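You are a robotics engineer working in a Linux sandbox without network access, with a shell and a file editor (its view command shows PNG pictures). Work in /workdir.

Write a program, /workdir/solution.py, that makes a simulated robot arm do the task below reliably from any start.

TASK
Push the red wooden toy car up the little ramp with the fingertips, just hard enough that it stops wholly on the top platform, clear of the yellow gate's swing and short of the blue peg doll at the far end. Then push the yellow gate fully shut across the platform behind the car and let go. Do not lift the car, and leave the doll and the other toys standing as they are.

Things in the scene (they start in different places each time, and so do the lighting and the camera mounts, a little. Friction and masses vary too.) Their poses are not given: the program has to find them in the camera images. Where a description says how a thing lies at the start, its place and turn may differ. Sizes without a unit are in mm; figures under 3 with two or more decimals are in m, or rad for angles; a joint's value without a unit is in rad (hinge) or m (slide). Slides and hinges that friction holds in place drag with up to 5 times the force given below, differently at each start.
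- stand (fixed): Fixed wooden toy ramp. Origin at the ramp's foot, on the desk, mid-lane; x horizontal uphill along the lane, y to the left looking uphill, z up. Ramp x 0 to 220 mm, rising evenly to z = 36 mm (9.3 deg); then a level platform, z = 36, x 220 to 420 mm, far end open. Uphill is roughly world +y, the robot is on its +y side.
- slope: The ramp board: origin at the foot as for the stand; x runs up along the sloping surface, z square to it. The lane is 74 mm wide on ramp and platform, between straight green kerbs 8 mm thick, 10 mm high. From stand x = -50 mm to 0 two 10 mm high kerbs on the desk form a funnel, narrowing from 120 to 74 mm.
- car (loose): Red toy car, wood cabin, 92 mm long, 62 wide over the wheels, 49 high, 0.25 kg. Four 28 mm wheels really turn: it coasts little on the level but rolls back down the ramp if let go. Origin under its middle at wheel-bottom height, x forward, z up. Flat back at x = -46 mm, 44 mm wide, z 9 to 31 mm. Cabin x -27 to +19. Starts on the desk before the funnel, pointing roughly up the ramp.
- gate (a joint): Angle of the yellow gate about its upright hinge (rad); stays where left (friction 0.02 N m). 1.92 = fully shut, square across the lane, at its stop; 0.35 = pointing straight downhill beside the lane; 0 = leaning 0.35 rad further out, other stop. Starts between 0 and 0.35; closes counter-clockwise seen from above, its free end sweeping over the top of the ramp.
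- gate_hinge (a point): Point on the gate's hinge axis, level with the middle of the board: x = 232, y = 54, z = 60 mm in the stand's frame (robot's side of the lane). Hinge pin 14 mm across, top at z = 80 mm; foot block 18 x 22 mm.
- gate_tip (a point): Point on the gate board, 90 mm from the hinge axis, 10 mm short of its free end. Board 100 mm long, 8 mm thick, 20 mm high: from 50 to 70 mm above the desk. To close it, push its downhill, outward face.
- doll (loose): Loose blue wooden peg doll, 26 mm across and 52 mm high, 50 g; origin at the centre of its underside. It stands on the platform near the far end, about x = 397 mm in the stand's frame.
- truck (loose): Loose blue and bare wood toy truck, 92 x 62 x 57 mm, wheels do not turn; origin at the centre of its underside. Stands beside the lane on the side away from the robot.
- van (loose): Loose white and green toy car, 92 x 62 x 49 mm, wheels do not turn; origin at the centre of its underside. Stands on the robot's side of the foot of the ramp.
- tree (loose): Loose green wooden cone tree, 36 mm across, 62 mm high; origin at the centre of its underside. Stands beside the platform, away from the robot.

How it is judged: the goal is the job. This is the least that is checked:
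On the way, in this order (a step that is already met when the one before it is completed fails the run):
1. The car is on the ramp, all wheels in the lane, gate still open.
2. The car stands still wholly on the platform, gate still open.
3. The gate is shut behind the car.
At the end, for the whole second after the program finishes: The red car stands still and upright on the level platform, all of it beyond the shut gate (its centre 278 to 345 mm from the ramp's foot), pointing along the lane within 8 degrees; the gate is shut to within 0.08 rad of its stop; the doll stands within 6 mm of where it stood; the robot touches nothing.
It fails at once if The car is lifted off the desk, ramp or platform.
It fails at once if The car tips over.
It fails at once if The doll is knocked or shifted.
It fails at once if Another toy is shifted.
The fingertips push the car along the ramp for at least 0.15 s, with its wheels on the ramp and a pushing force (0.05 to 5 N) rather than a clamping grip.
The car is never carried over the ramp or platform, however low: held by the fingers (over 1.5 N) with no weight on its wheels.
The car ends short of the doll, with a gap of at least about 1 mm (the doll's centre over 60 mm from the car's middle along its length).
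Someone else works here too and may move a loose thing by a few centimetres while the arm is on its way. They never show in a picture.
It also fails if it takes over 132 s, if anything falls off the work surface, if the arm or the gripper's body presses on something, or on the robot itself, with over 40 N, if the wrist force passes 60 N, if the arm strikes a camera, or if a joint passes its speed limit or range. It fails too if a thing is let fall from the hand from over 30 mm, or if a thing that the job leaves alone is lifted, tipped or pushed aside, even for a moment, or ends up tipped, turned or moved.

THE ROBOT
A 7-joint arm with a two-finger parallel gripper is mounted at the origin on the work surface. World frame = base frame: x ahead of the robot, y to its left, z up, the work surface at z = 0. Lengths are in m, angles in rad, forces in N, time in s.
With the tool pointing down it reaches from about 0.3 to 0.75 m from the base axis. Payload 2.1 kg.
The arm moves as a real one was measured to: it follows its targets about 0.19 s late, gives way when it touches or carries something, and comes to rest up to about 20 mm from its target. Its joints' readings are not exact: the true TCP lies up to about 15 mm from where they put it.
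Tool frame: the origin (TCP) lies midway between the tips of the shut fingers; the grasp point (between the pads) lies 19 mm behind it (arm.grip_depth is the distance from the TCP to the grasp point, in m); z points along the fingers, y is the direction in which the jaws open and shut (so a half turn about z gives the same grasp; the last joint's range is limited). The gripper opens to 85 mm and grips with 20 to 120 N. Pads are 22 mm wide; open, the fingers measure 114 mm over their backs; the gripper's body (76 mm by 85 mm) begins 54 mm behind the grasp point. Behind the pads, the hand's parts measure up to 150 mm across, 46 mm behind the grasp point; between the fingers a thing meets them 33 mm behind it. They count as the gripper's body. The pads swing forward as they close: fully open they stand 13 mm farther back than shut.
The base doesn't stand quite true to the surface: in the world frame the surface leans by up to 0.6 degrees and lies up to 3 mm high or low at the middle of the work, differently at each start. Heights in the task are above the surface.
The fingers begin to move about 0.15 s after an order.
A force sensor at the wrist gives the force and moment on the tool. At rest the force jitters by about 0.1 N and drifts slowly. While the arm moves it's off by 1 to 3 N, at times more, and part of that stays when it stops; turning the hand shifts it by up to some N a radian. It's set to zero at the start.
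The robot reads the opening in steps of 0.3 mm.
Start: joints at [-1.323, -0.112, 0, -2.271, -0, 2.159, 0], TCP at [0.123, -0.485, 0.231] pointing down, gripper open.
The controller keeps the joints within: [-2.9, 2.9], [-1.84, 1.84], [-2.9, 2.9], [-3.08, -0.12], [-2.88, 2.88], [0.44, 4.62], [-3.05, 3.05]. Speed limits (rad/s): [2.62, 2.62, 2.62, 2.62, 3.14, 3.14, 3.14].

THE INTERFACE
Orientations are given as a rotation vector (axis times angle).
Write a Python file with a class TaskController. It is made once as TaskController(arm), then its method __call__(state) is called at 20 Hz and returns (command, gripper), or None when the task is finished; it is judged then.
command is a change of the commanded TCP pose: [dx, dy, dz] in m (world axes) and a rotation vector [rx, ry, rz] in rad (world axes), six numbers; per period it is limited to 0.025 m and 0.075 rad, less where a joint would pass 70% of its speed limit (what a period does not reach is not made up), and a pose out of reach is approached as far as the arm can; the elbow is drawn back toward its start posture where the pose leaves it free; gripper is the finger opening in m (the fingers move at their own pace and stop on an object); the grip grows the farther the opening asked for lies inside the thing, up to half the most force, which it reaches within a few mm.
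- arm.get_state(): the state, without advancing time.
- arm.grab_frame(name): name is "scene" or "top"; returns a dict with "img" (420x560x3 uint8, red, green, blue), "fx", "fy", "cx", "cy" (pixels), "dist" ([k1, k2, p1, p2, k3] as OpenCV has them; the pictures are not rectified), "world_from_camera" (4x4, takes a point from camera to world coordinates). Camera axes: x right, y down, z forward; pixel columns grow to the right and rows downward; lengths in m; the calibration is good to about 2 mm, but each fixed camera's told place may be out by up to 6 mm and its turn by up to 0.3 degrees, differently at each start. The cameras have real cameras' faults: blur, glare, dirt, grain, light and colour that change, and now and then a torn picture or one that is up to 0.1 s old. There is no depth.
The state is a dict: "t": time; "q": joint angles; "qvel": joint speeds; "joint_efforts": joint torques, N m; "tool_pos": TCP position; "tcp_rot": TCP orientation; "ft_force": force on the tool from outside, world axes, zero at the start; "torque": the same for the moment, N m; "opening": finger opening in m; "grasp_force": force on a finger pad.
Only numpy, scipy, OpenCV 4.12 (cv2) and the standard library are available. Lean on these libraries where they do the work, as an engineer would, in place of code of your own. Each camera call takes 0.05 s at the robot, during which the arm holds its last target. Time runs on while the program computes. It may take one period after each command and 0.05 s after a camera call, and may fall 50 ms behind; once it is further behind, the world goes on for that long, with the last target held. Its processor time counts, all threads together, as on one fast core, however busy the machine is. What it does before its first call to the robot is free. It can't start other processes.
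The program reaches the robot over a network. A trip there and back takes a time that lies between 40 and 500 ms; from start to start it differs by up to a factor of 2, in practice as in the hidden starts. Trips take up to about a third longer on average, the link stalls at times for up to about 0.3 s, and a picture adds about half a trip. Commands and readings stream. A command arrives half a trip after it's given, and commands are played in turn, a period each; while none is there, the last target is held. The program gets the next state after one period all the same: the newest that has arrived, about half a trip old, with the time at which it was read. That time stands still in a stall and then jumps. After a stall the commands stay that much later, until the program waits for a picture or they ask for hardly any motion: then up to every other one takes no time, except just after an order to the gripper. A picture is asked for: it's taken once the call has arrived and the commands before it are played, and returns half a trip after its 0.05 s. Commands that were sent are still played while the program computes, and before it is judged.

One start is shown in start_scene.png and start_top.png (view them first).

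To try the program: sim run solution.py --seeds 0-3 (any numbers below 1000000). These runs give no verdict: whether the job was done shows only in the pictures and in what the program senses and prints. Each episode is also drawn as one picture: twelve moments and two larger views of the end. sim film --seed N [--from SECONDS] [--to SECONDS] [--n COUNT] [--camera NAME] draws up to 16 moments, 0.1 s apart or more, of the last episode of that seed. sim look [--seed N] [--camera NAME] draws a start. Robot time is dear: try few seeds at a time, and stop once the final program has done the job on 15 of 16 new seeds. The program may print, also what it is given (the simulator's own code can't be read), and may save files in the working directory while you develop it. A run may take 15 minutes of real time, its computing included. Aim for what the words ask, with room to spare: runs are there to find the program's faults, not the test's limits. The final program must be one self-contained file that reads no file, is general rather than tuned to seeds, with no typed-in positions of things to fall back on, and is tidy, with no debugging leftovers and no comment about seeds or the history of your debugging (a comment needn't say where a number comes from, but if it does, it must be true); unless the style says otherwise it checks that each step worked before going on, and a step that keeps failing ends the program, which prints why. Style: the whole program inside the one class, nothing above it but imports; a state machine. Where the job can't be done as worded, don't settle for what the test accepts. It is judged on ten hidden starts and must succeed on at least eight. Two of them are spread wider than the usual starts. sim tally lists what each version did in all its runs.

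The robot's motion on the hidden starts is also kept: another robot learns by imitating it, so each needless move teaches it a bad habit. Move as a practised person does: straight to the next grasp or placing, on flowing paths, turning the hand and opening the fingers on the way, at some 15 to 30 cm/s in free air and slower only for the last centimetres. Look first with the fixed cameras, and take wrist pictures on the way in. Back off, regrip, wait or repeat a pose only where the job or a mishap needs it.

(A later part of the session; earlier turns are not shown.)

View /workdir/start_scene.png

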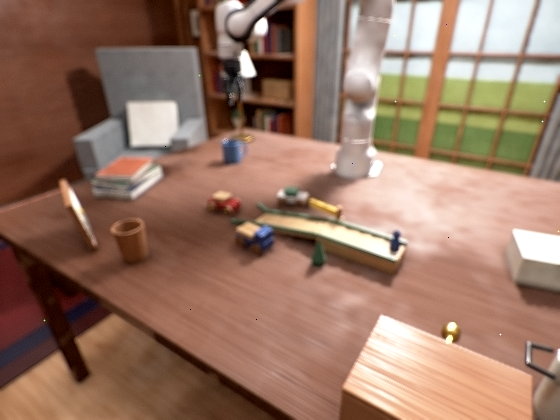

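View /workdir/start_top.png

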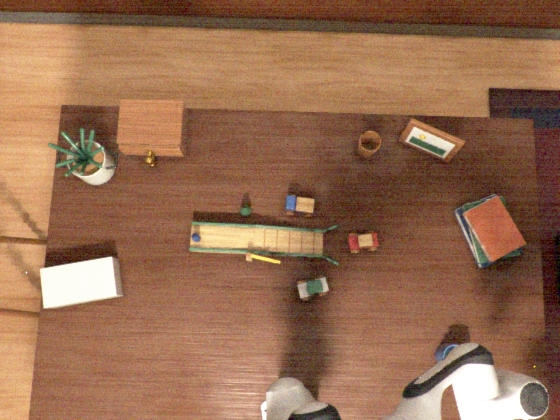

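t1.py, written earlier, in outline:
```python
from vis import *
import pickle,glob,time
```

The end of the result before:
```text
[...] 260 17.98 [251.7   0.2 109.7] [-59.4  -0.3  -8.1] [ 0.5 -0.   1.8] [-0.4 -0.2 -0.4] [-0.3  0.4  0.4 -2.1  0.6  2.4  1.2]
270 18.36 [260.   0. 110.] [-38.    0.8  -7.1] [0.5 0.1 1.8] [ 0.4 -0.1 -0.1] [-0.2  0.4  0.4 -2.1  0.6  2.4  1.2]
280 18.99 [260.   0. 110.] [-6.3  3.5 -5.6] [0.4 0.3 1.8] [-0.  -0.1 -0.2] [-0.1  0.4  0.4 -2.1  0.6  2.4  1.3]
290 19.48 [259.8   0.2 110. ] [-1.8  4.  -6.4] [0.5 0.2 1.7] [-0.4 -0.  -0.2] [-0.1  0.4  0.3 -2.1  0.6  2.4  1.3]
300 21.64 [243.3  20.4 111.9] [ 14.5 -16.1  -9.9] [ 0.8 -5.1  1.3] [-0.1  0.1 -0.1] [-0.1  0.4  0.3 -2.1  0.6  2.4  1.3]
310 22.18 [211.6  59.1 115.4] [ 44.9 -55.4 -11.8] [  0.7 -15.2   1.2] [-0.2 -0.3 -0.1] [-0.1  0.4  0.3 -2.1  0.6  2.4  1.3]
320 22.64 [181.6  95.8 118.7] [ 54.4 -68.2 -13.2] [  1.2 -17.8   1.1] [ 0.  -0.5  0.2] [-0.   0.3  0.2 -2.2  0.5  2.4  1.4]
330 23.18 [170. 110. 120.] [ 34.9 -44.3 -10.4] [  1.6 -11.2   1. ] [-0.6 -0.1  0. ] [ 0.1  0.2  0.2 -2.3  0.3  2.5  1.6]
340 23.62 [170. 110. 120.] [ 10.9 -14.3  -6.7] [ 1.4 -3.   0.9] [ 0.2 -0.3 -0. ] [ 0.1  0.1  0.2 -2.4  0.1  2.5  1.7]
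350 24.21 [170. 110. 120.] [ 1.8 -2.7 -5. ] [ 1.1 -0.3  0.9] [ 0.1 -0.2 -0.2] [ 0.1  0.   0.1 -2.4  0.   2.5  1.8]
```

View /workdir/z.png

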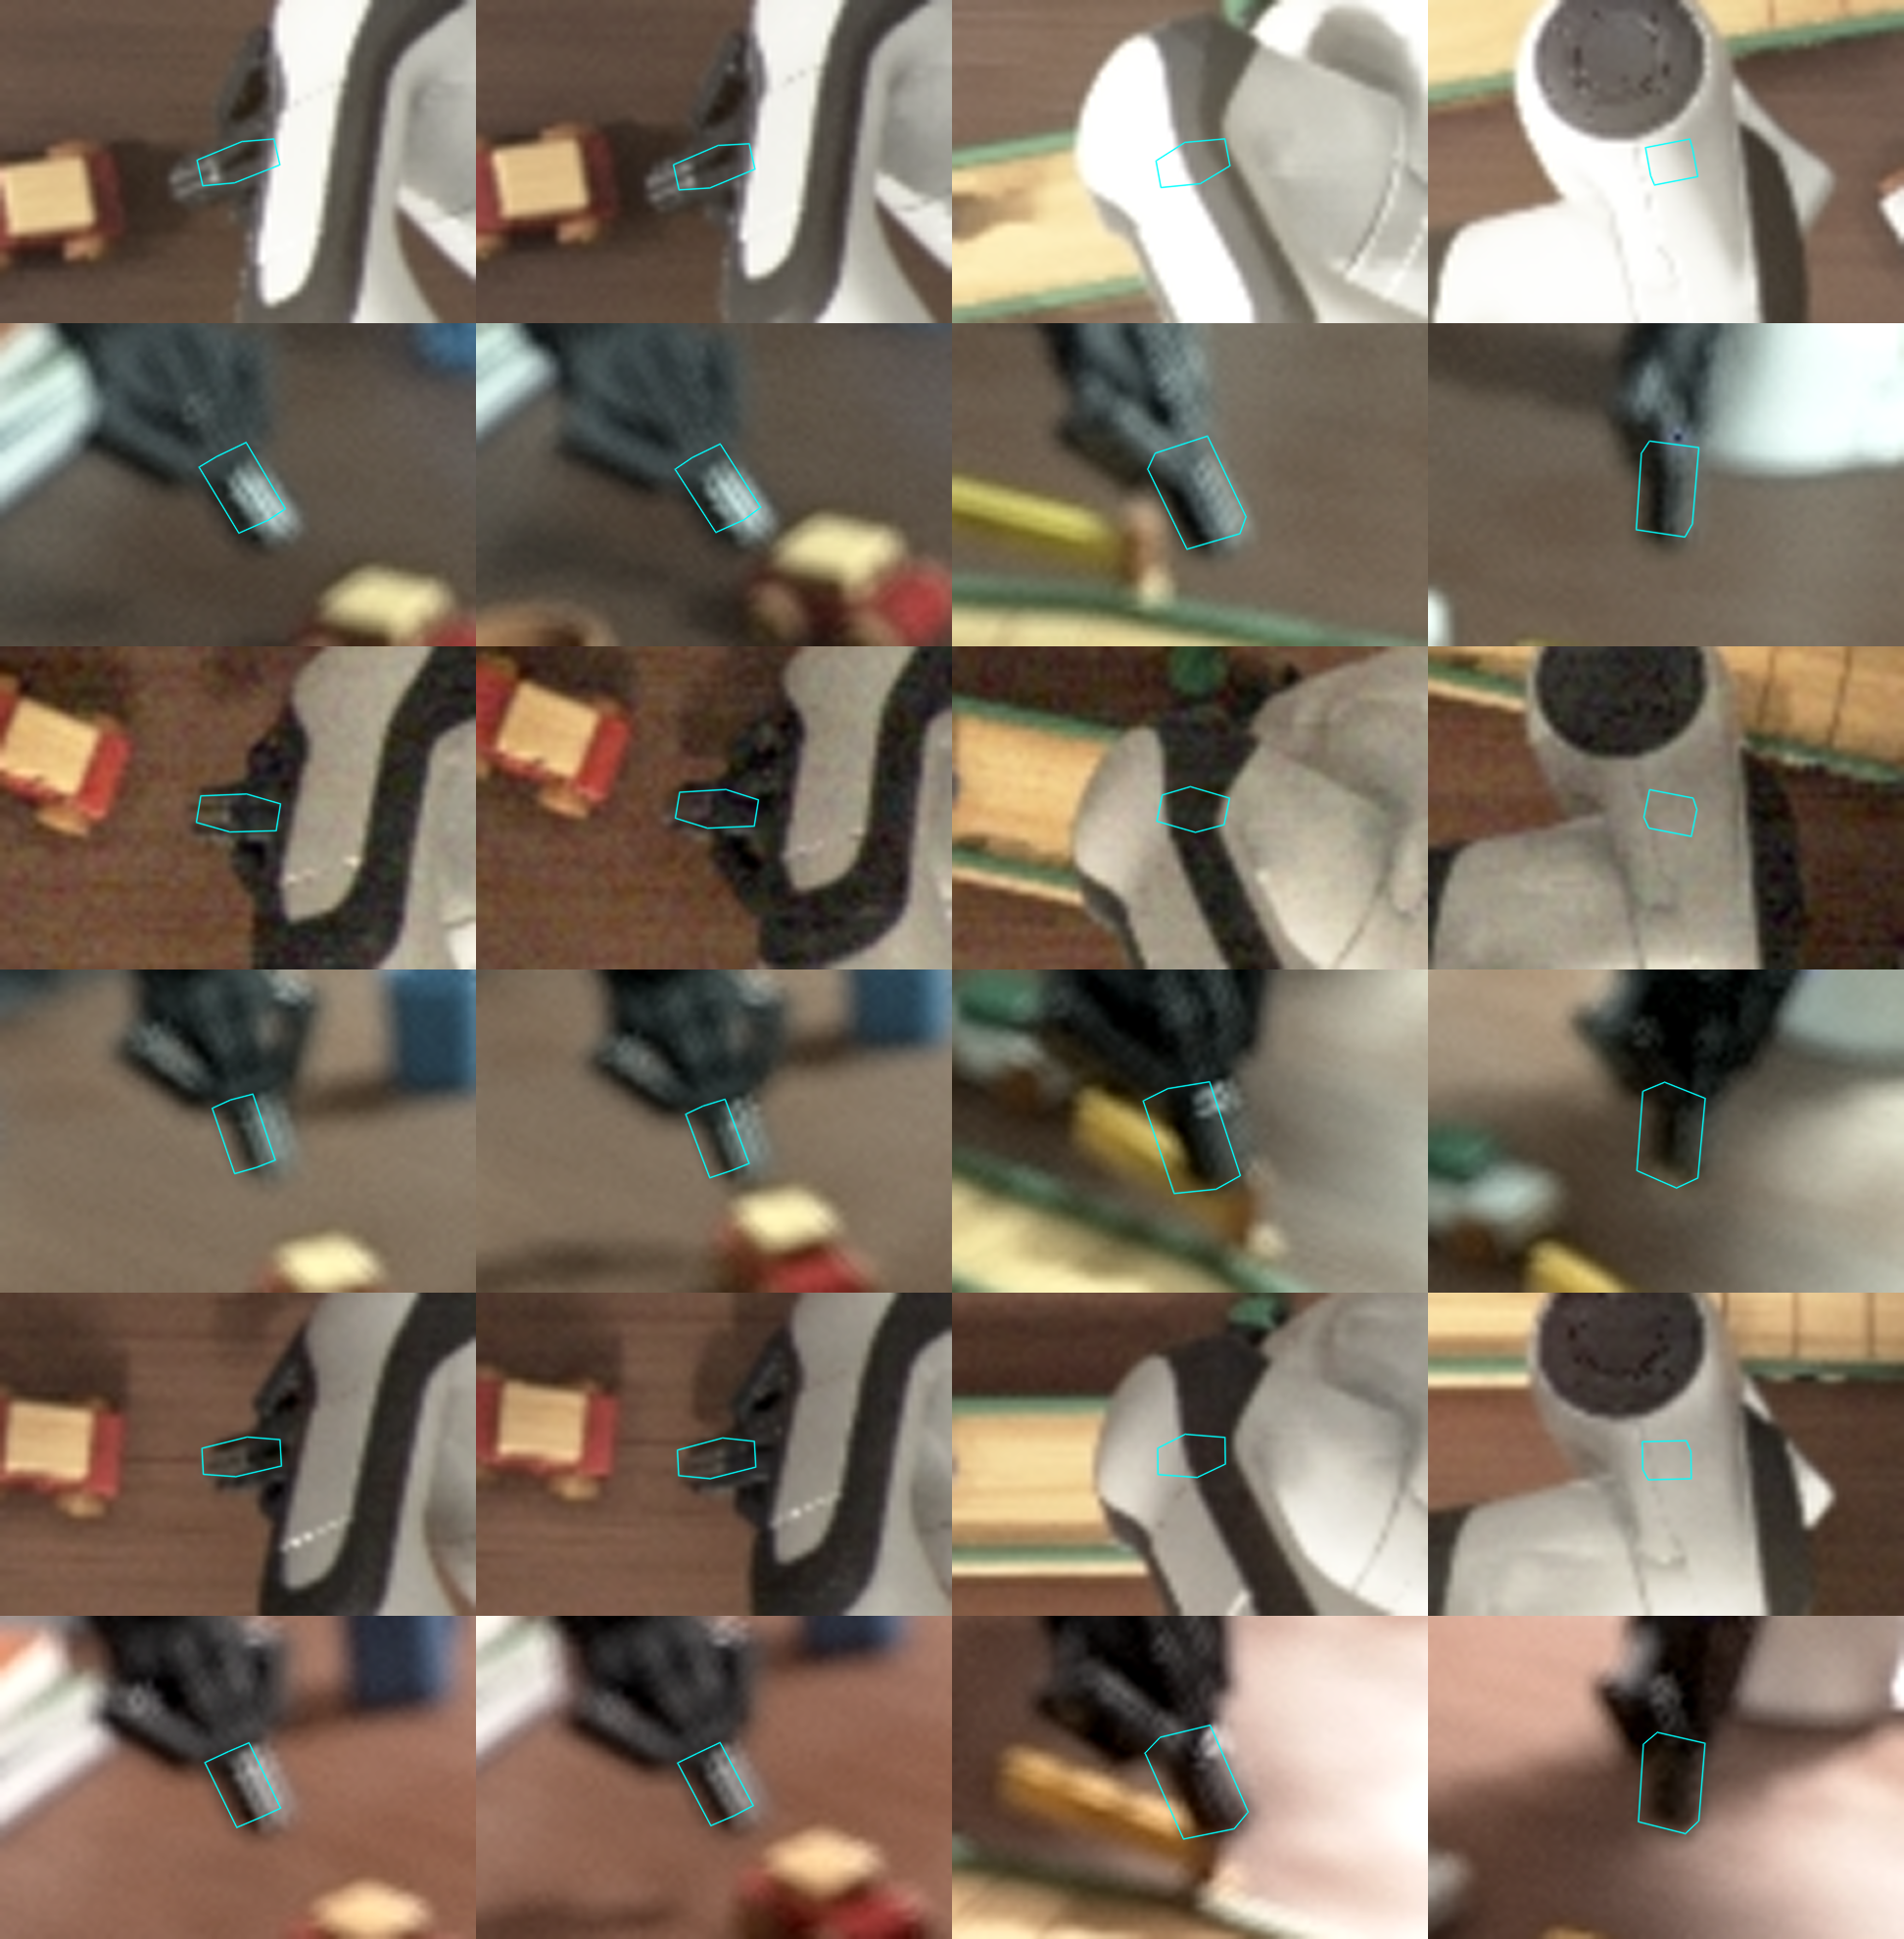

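```bash
cd /workdir; cat > t3.py <<'E'
from t1 import *
np.set_printoptions(suppress=True,precision=4,linewidth=170)
DH=[(0,.333,0),(0,0,-1),(0,.316,1),(.0825,0,1),(-.0825,.384,-1),(0,0,1),(.088,.107,1)]
def fk(q,L=0):
    T=np.eye(4);Z=[];O=[]
    for (a,d,al),t in zip(DH,q):
        A=np.eye(4);A[:3,:3]=Rotation.from_euler('XZ',[al*np.pi/2,t]).as_matrix();A[:3,3]=A[:3,2]*d+(a,0,0)
        T=T@A;Z.append(T[:3,2]);O.append(T[:3,3])
    p=T[:3,3]+L*T[:3,2]
    return T,np.vstack([np.cross(Z,p-np.array(O)).T,np.array(Z).T])
if __name__=='__main__':
  D=[]
  for f in sorted(glob.glob('data/m_*.pkl')):
    log,fr,S,c=pickle.load(open(f,'rb'))
    for i in (0,100,280):
        st=log[i][0];T,_=fk(st['q']);print(V.apply(np.linalg.inv(T),st['tool_pos']),(Rotation.from_matrix(T[:3,:3]).inv()*Rotation.from_rotvec(st['tcp_rot'])).as_rotvec())
    for g in fr[0:6:2]: print(V.fit(V.view(g),lambda p:V.placed(S@V.pose(*p),V.car_parts()),c,(1,1,.025)))
    P=np.array([l[1] for l in log])/1000
    sg=np.zeros(7);ql=log[0][0]['q']
    for i,(st,p,r) in enumerate(log):
        sg=np.clip(sg+(st['q']-ql)/.003,-1,1);ql=st['q']
        if i<62: continue
        lo=max(0,i-22); a=P[lo:i];d=P[lo+1:i+1]-a
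        u=np.clip(((st['tool_pos']-a)*d).sum(1)/((d*d).sum(1)+1e-14),0,1);k=np.argmin(np.linalg.norm(a+u[:,None]*d-st['tool_pos'],axis=1))
        still=np.linalg.norm(P[i]-P[i-19])<.001
        if not still and (np.linalg.norm(d[k])<.0008): continue
        e=st['tool_pos']-(P[i] if still else a[k]+u[k]*d[k]); t=np.zeros(3) if still else d[k]/np.linalg.norm(d[k])
        er=(Rotation.from_rotvec(st['tcp_rot'])*Rotation.from_rotvec(log[i if still else lo+k][2]).inv()).as_rotvec()
        T,_=fk(st['q']);L=V.apply(np.linalg.inv(T),st['tool_pos'])[2]
        W=np.eye(6)*.1;W[:3,:3]=np.eye(3)-np.outer(t,t)
        D.append((fk(st['q'],L)[1],sg.copy(),np.r_[e,er],W,st['qvel']))
  y=np.concatenate([W@e for J,s,e,W,v in D]);print('raw',np.sqrt((y.reshape(-1,6)**2).mean(0))*1000)
  for name,C in (('diag',lambda J:J),('droid',lambda J:J@np.linalg.inv(J.T@np.diag([400,400,400,15,15,15])@J+np.diag([40,30,50,25,35,25,10]))),('poly',lambda J:J@np.linalg.inv(J.T@np.diag([750,750,750,15,15,15])@J+np.diag([40,30,50,25,35,25,10])))):
    for extra in (0,1):
        A=np.vstack([W@np.c_[-C(J)*s,extra*C(J)@J[2]] for J,s,e,W,v in D]);x=np.linalg.lstsq(A,y)[0]
        print(name,x,np.sqrt(((y-A@x).reshape(-1,6)**2).mean(0))*1000)
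E
python3 t3.py
```

View /workdir/pics/film_15_2.png

```text
[-0.     -0.      0.1734] [0. 0. 0.]
[-0.     -0.      0.1734] [ 0. -0.  0.]
[-0.     -0.      0.1734] [ 0. -0.  0.]
(array([-151.377 ,   -1.4787,   -0.0363]), np.float64(0.9256744976680839))
(array([-151.3492,   -1.4882,   -0.0364]), np.float64(0.9186299963826138))
(array([-151.3524,   -1.4887,   -0.0364]), np.float64(0.9195522295751467))
[-0.     -0.      0.1734] [ 0.  0. -0.]
[-0.     -0.      0.1734] [ 0. -0.  0.]
[-0.      0.      0.1734] [-0. -0.  0.]
(array([-134.5125,   10.8628,   -0.1861]), np.float64(0.9458858825305146))
(array([-134.3406,   10.9391,   -0.1872]), np.float64(0.9327199195918637))
(array([-134.5125,   10.8628,   -0.1861]), np.float64(0.9307224219586092))
[ 0.     -0.      0.1734] [0. 0. 0.]
[-0.     -0.      0.1734] [ 0. -0.  0.]
[-0.     -0.      0.1734] [-0. -0.  0.]
(array([-167.797 ,    2.5696,   -0.1451]), np.float64(0.9533770240097327))
(array([-167.8843,    2.5365,   -0.1499]), np.float64(0.948937194587085))
(array([-167.797 ,    2.5696,   -0.1451]), np.float64(0.9402479095960594))
raw [4.0456 2.1109 5.4092 1.5014 1.1795 2.3681]
diag [ 0.0007  0.0104 -0.0019  0.0082  0.0069  0.0082  0.0182  0.    ] [4.1696 2.1376 3.5761 1.4355 1.1031 0.7393]
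diag [ 0.0029  0.0067 -0.0014  0.0065 -0.0013  0.0068  0.0243 -0.0065] [4.2688 2.2451 2.3435 1.6204 1.0289 0.8089]
droid [-0.2485  1.759  -0.339   0.4819  0.756   0.5311  0.5365  0.    ] [2.5539 1.8979 3.1301 1.7342 0.775  0.7225]
droid [-0.2981  1.0754 -0.5693  0.8646  0.571   0.7983  0.4543 -2.3319] [2.4676 2.2215 1.139  1.6128 0.6161 0.5877]
poly [-0.4083  2.5234 -0.7343  0.4082  0.6706  0.5253  0.4916  0.    ] [2.6502 1.9779 3.2176 1.8243 0.8047 0.6795]
poly [-0.4651  1.3275 -1.0303  1.0705  0.5202  0.8525  0.4513 -4.1063] [2.5453 2.2314 1.0954 1.6627 0.7742 0.5403]
```

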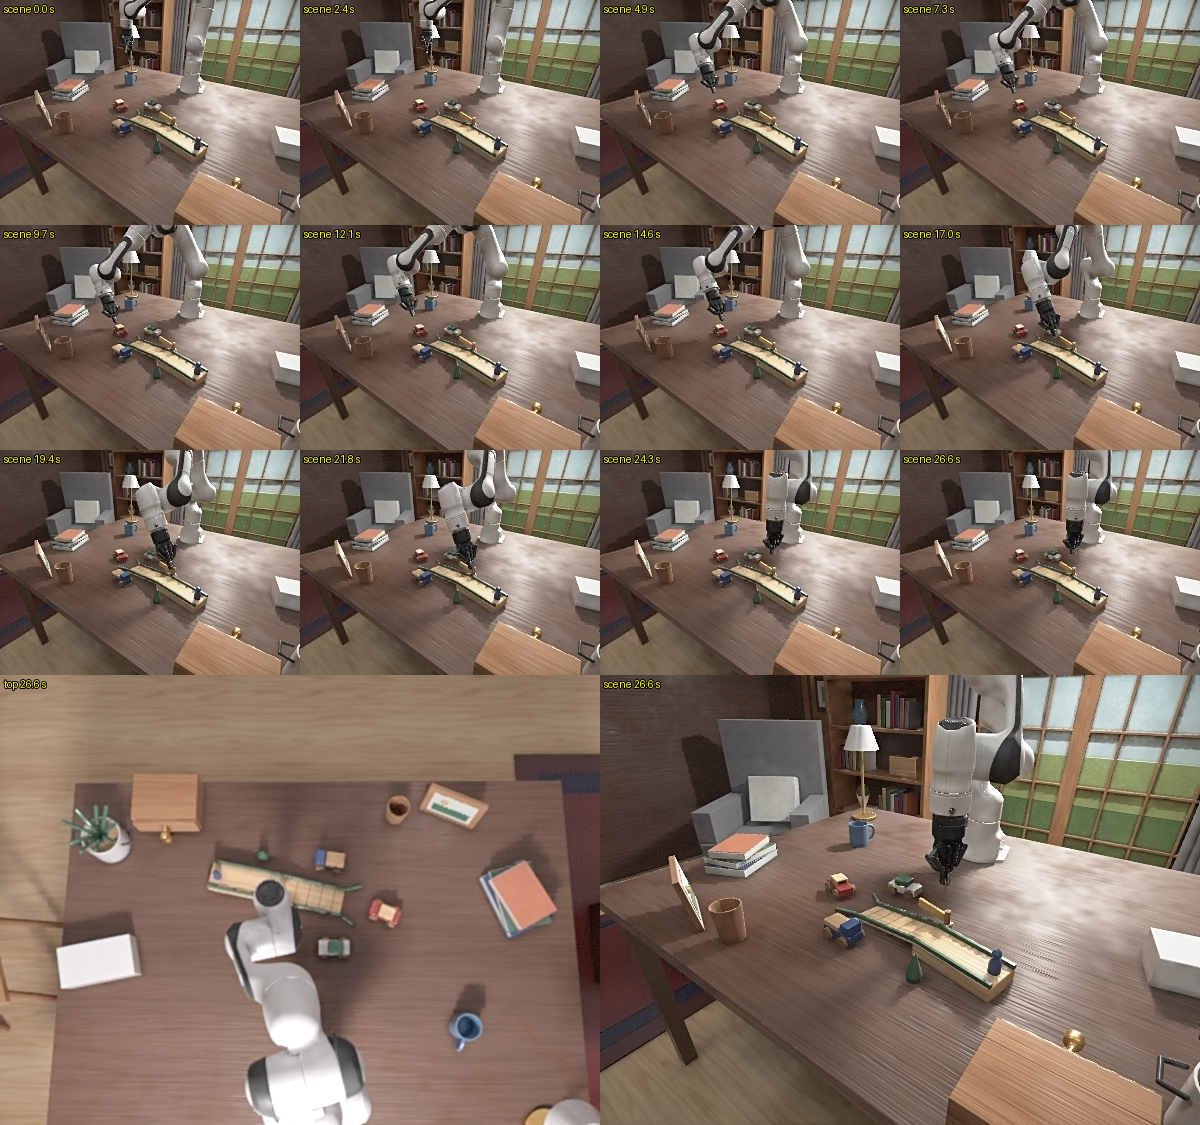

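```bash
cd /workdir; cat >> t3.py <<'E'
  from scipy.optimize import lsq_linear
  for kx in (0,200,400,750):
    C=lambda J:J@np.linalg.inv(J.T@np.diag([kx,kx,kx,15,15,15])@J+np.diag([40,30,50,25,35,25,10]))
    for ex in (0,1):
        A=np.vstack([W@np.c_[-C(J)*s,-J*v,ex*C(J),-C(J)@J[2]] for J,s,e,W,v in D])
        x=lsq_linear(np.vstack([A,np.eye(22)*.005]),np.r_[y,np.zeros(22)],([0]*7+[-9]*15,9)).x
        print(kx,x[:7],x[7:14],x[14:],np.sqrt(((y-A@x).reshape(-1,6)**2).mean(0))*1000,sep='\n  ')
E
python3 t3.py | tail -40
```

```text
0
  [0.     0.3214 0.1805 0.1743 0.2819 0.2574 0.2651]
  [-0.1763 -0.01   -0.1707 -0.0172 -0.1123 -0.0851 -0.0839]
  [0.     0.     0.     0.     0.     0.     0.     0.2183]
  [3.1562 1.9747 1.5227 1.2027 1.0562 0.8368]
0
  [0.1758 0.2492 0.1193 0.193  0.4849 0.2784 0.0623]
  [-0.1649 -0.01   -0.1705 -0.0142 -0.1143 -0.0154 -0.1024]
  [-0.2407  0.6397  0.9489 -0.0235 -0.6288  0.1813 -0.1915 -0.4882]
  [2.7956 1.5387 1.4251 0.9606 1.0406 0.5408]
200
  [0.3157 0.899  0.3299 0.4754 0.9839 0.8103 0.3763]
  [-0.1844 -0.0835 -0.1633 -0.0788 -0.1571 -0.1521 -0.1292]
  [0.     0.     0.     0.     0.     0.     0.     1.3375]
  [1.9751 1.6491 1.3777 0.8627 0.5926 0.5478]
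200
  [0.4115 0.8001 0.3739 0.6342 0.921  0.7458 0.1601]
  [-0.1829 -0.0776 -0.1582 -0.0751 -0.1428 -0.0947 -0.1229]
  [-0.4373 -0.3735  0.7375  0.522  -0.3406  0.3095 -0.1449  2.1398]
  [1.9119 1.3168 1.2108 0.7699 0.5988 0.4882]
400
  [0.7783 1.1784 0.4386 0.6012 1.2469 1.0236 0.3487]
  [-0.1902 -0.1046 -0.1618 -0.0976 -0.1657 -0.1743 -0.1295]
  [0.     0.     0.     0.     0.     0.     0.     2.5163]
  [1.8378 1.6121 1.2233 0.8862 0.6461 0.5834]
400
  [0.5351 1.0653 0.5941 0.8291 0.9597 0.9863 0.1698]
  [-0.189  -0.0911 -0.1545 -0.0875 -0.1418 -0.1258 -0.1227]
  [-0.5536 -0.4535  0.1236  0.4284 -0.3343  0.4429 -0.1469  3.0905]
  [1.8548 1.3891 1.0727 0.7851 0.6065 0.516 ]
750
  [1.2246 1.5586 0.3742 0.635  1.4624 1.0931 0.3189]
  [-0.1886 -0.1136 -0.1567 -0.1056 -0.1681 -0.1764 -0.1235]
  [0.     0.     0.     0.     0.     0.     0.     4.2682]
  [1.9744 1.6672 1.1604 1.0123 0.8045 0.6507]
750
  [0.7328 1.4593 0.7955 0.8776 0.8628 1.1661 0.1753]
  [-0.1845 -0.0891 -0.1457 -0.084  -0.1274 -0.1387 -0.1152]
  [-0.7456 -0.0405 -0.7109 -0.04   -0.5696  0.5792 -0.1458  3.7345]
  [1.9748 1.5132 1.0895 0.891  0.7439 0.5556]
```

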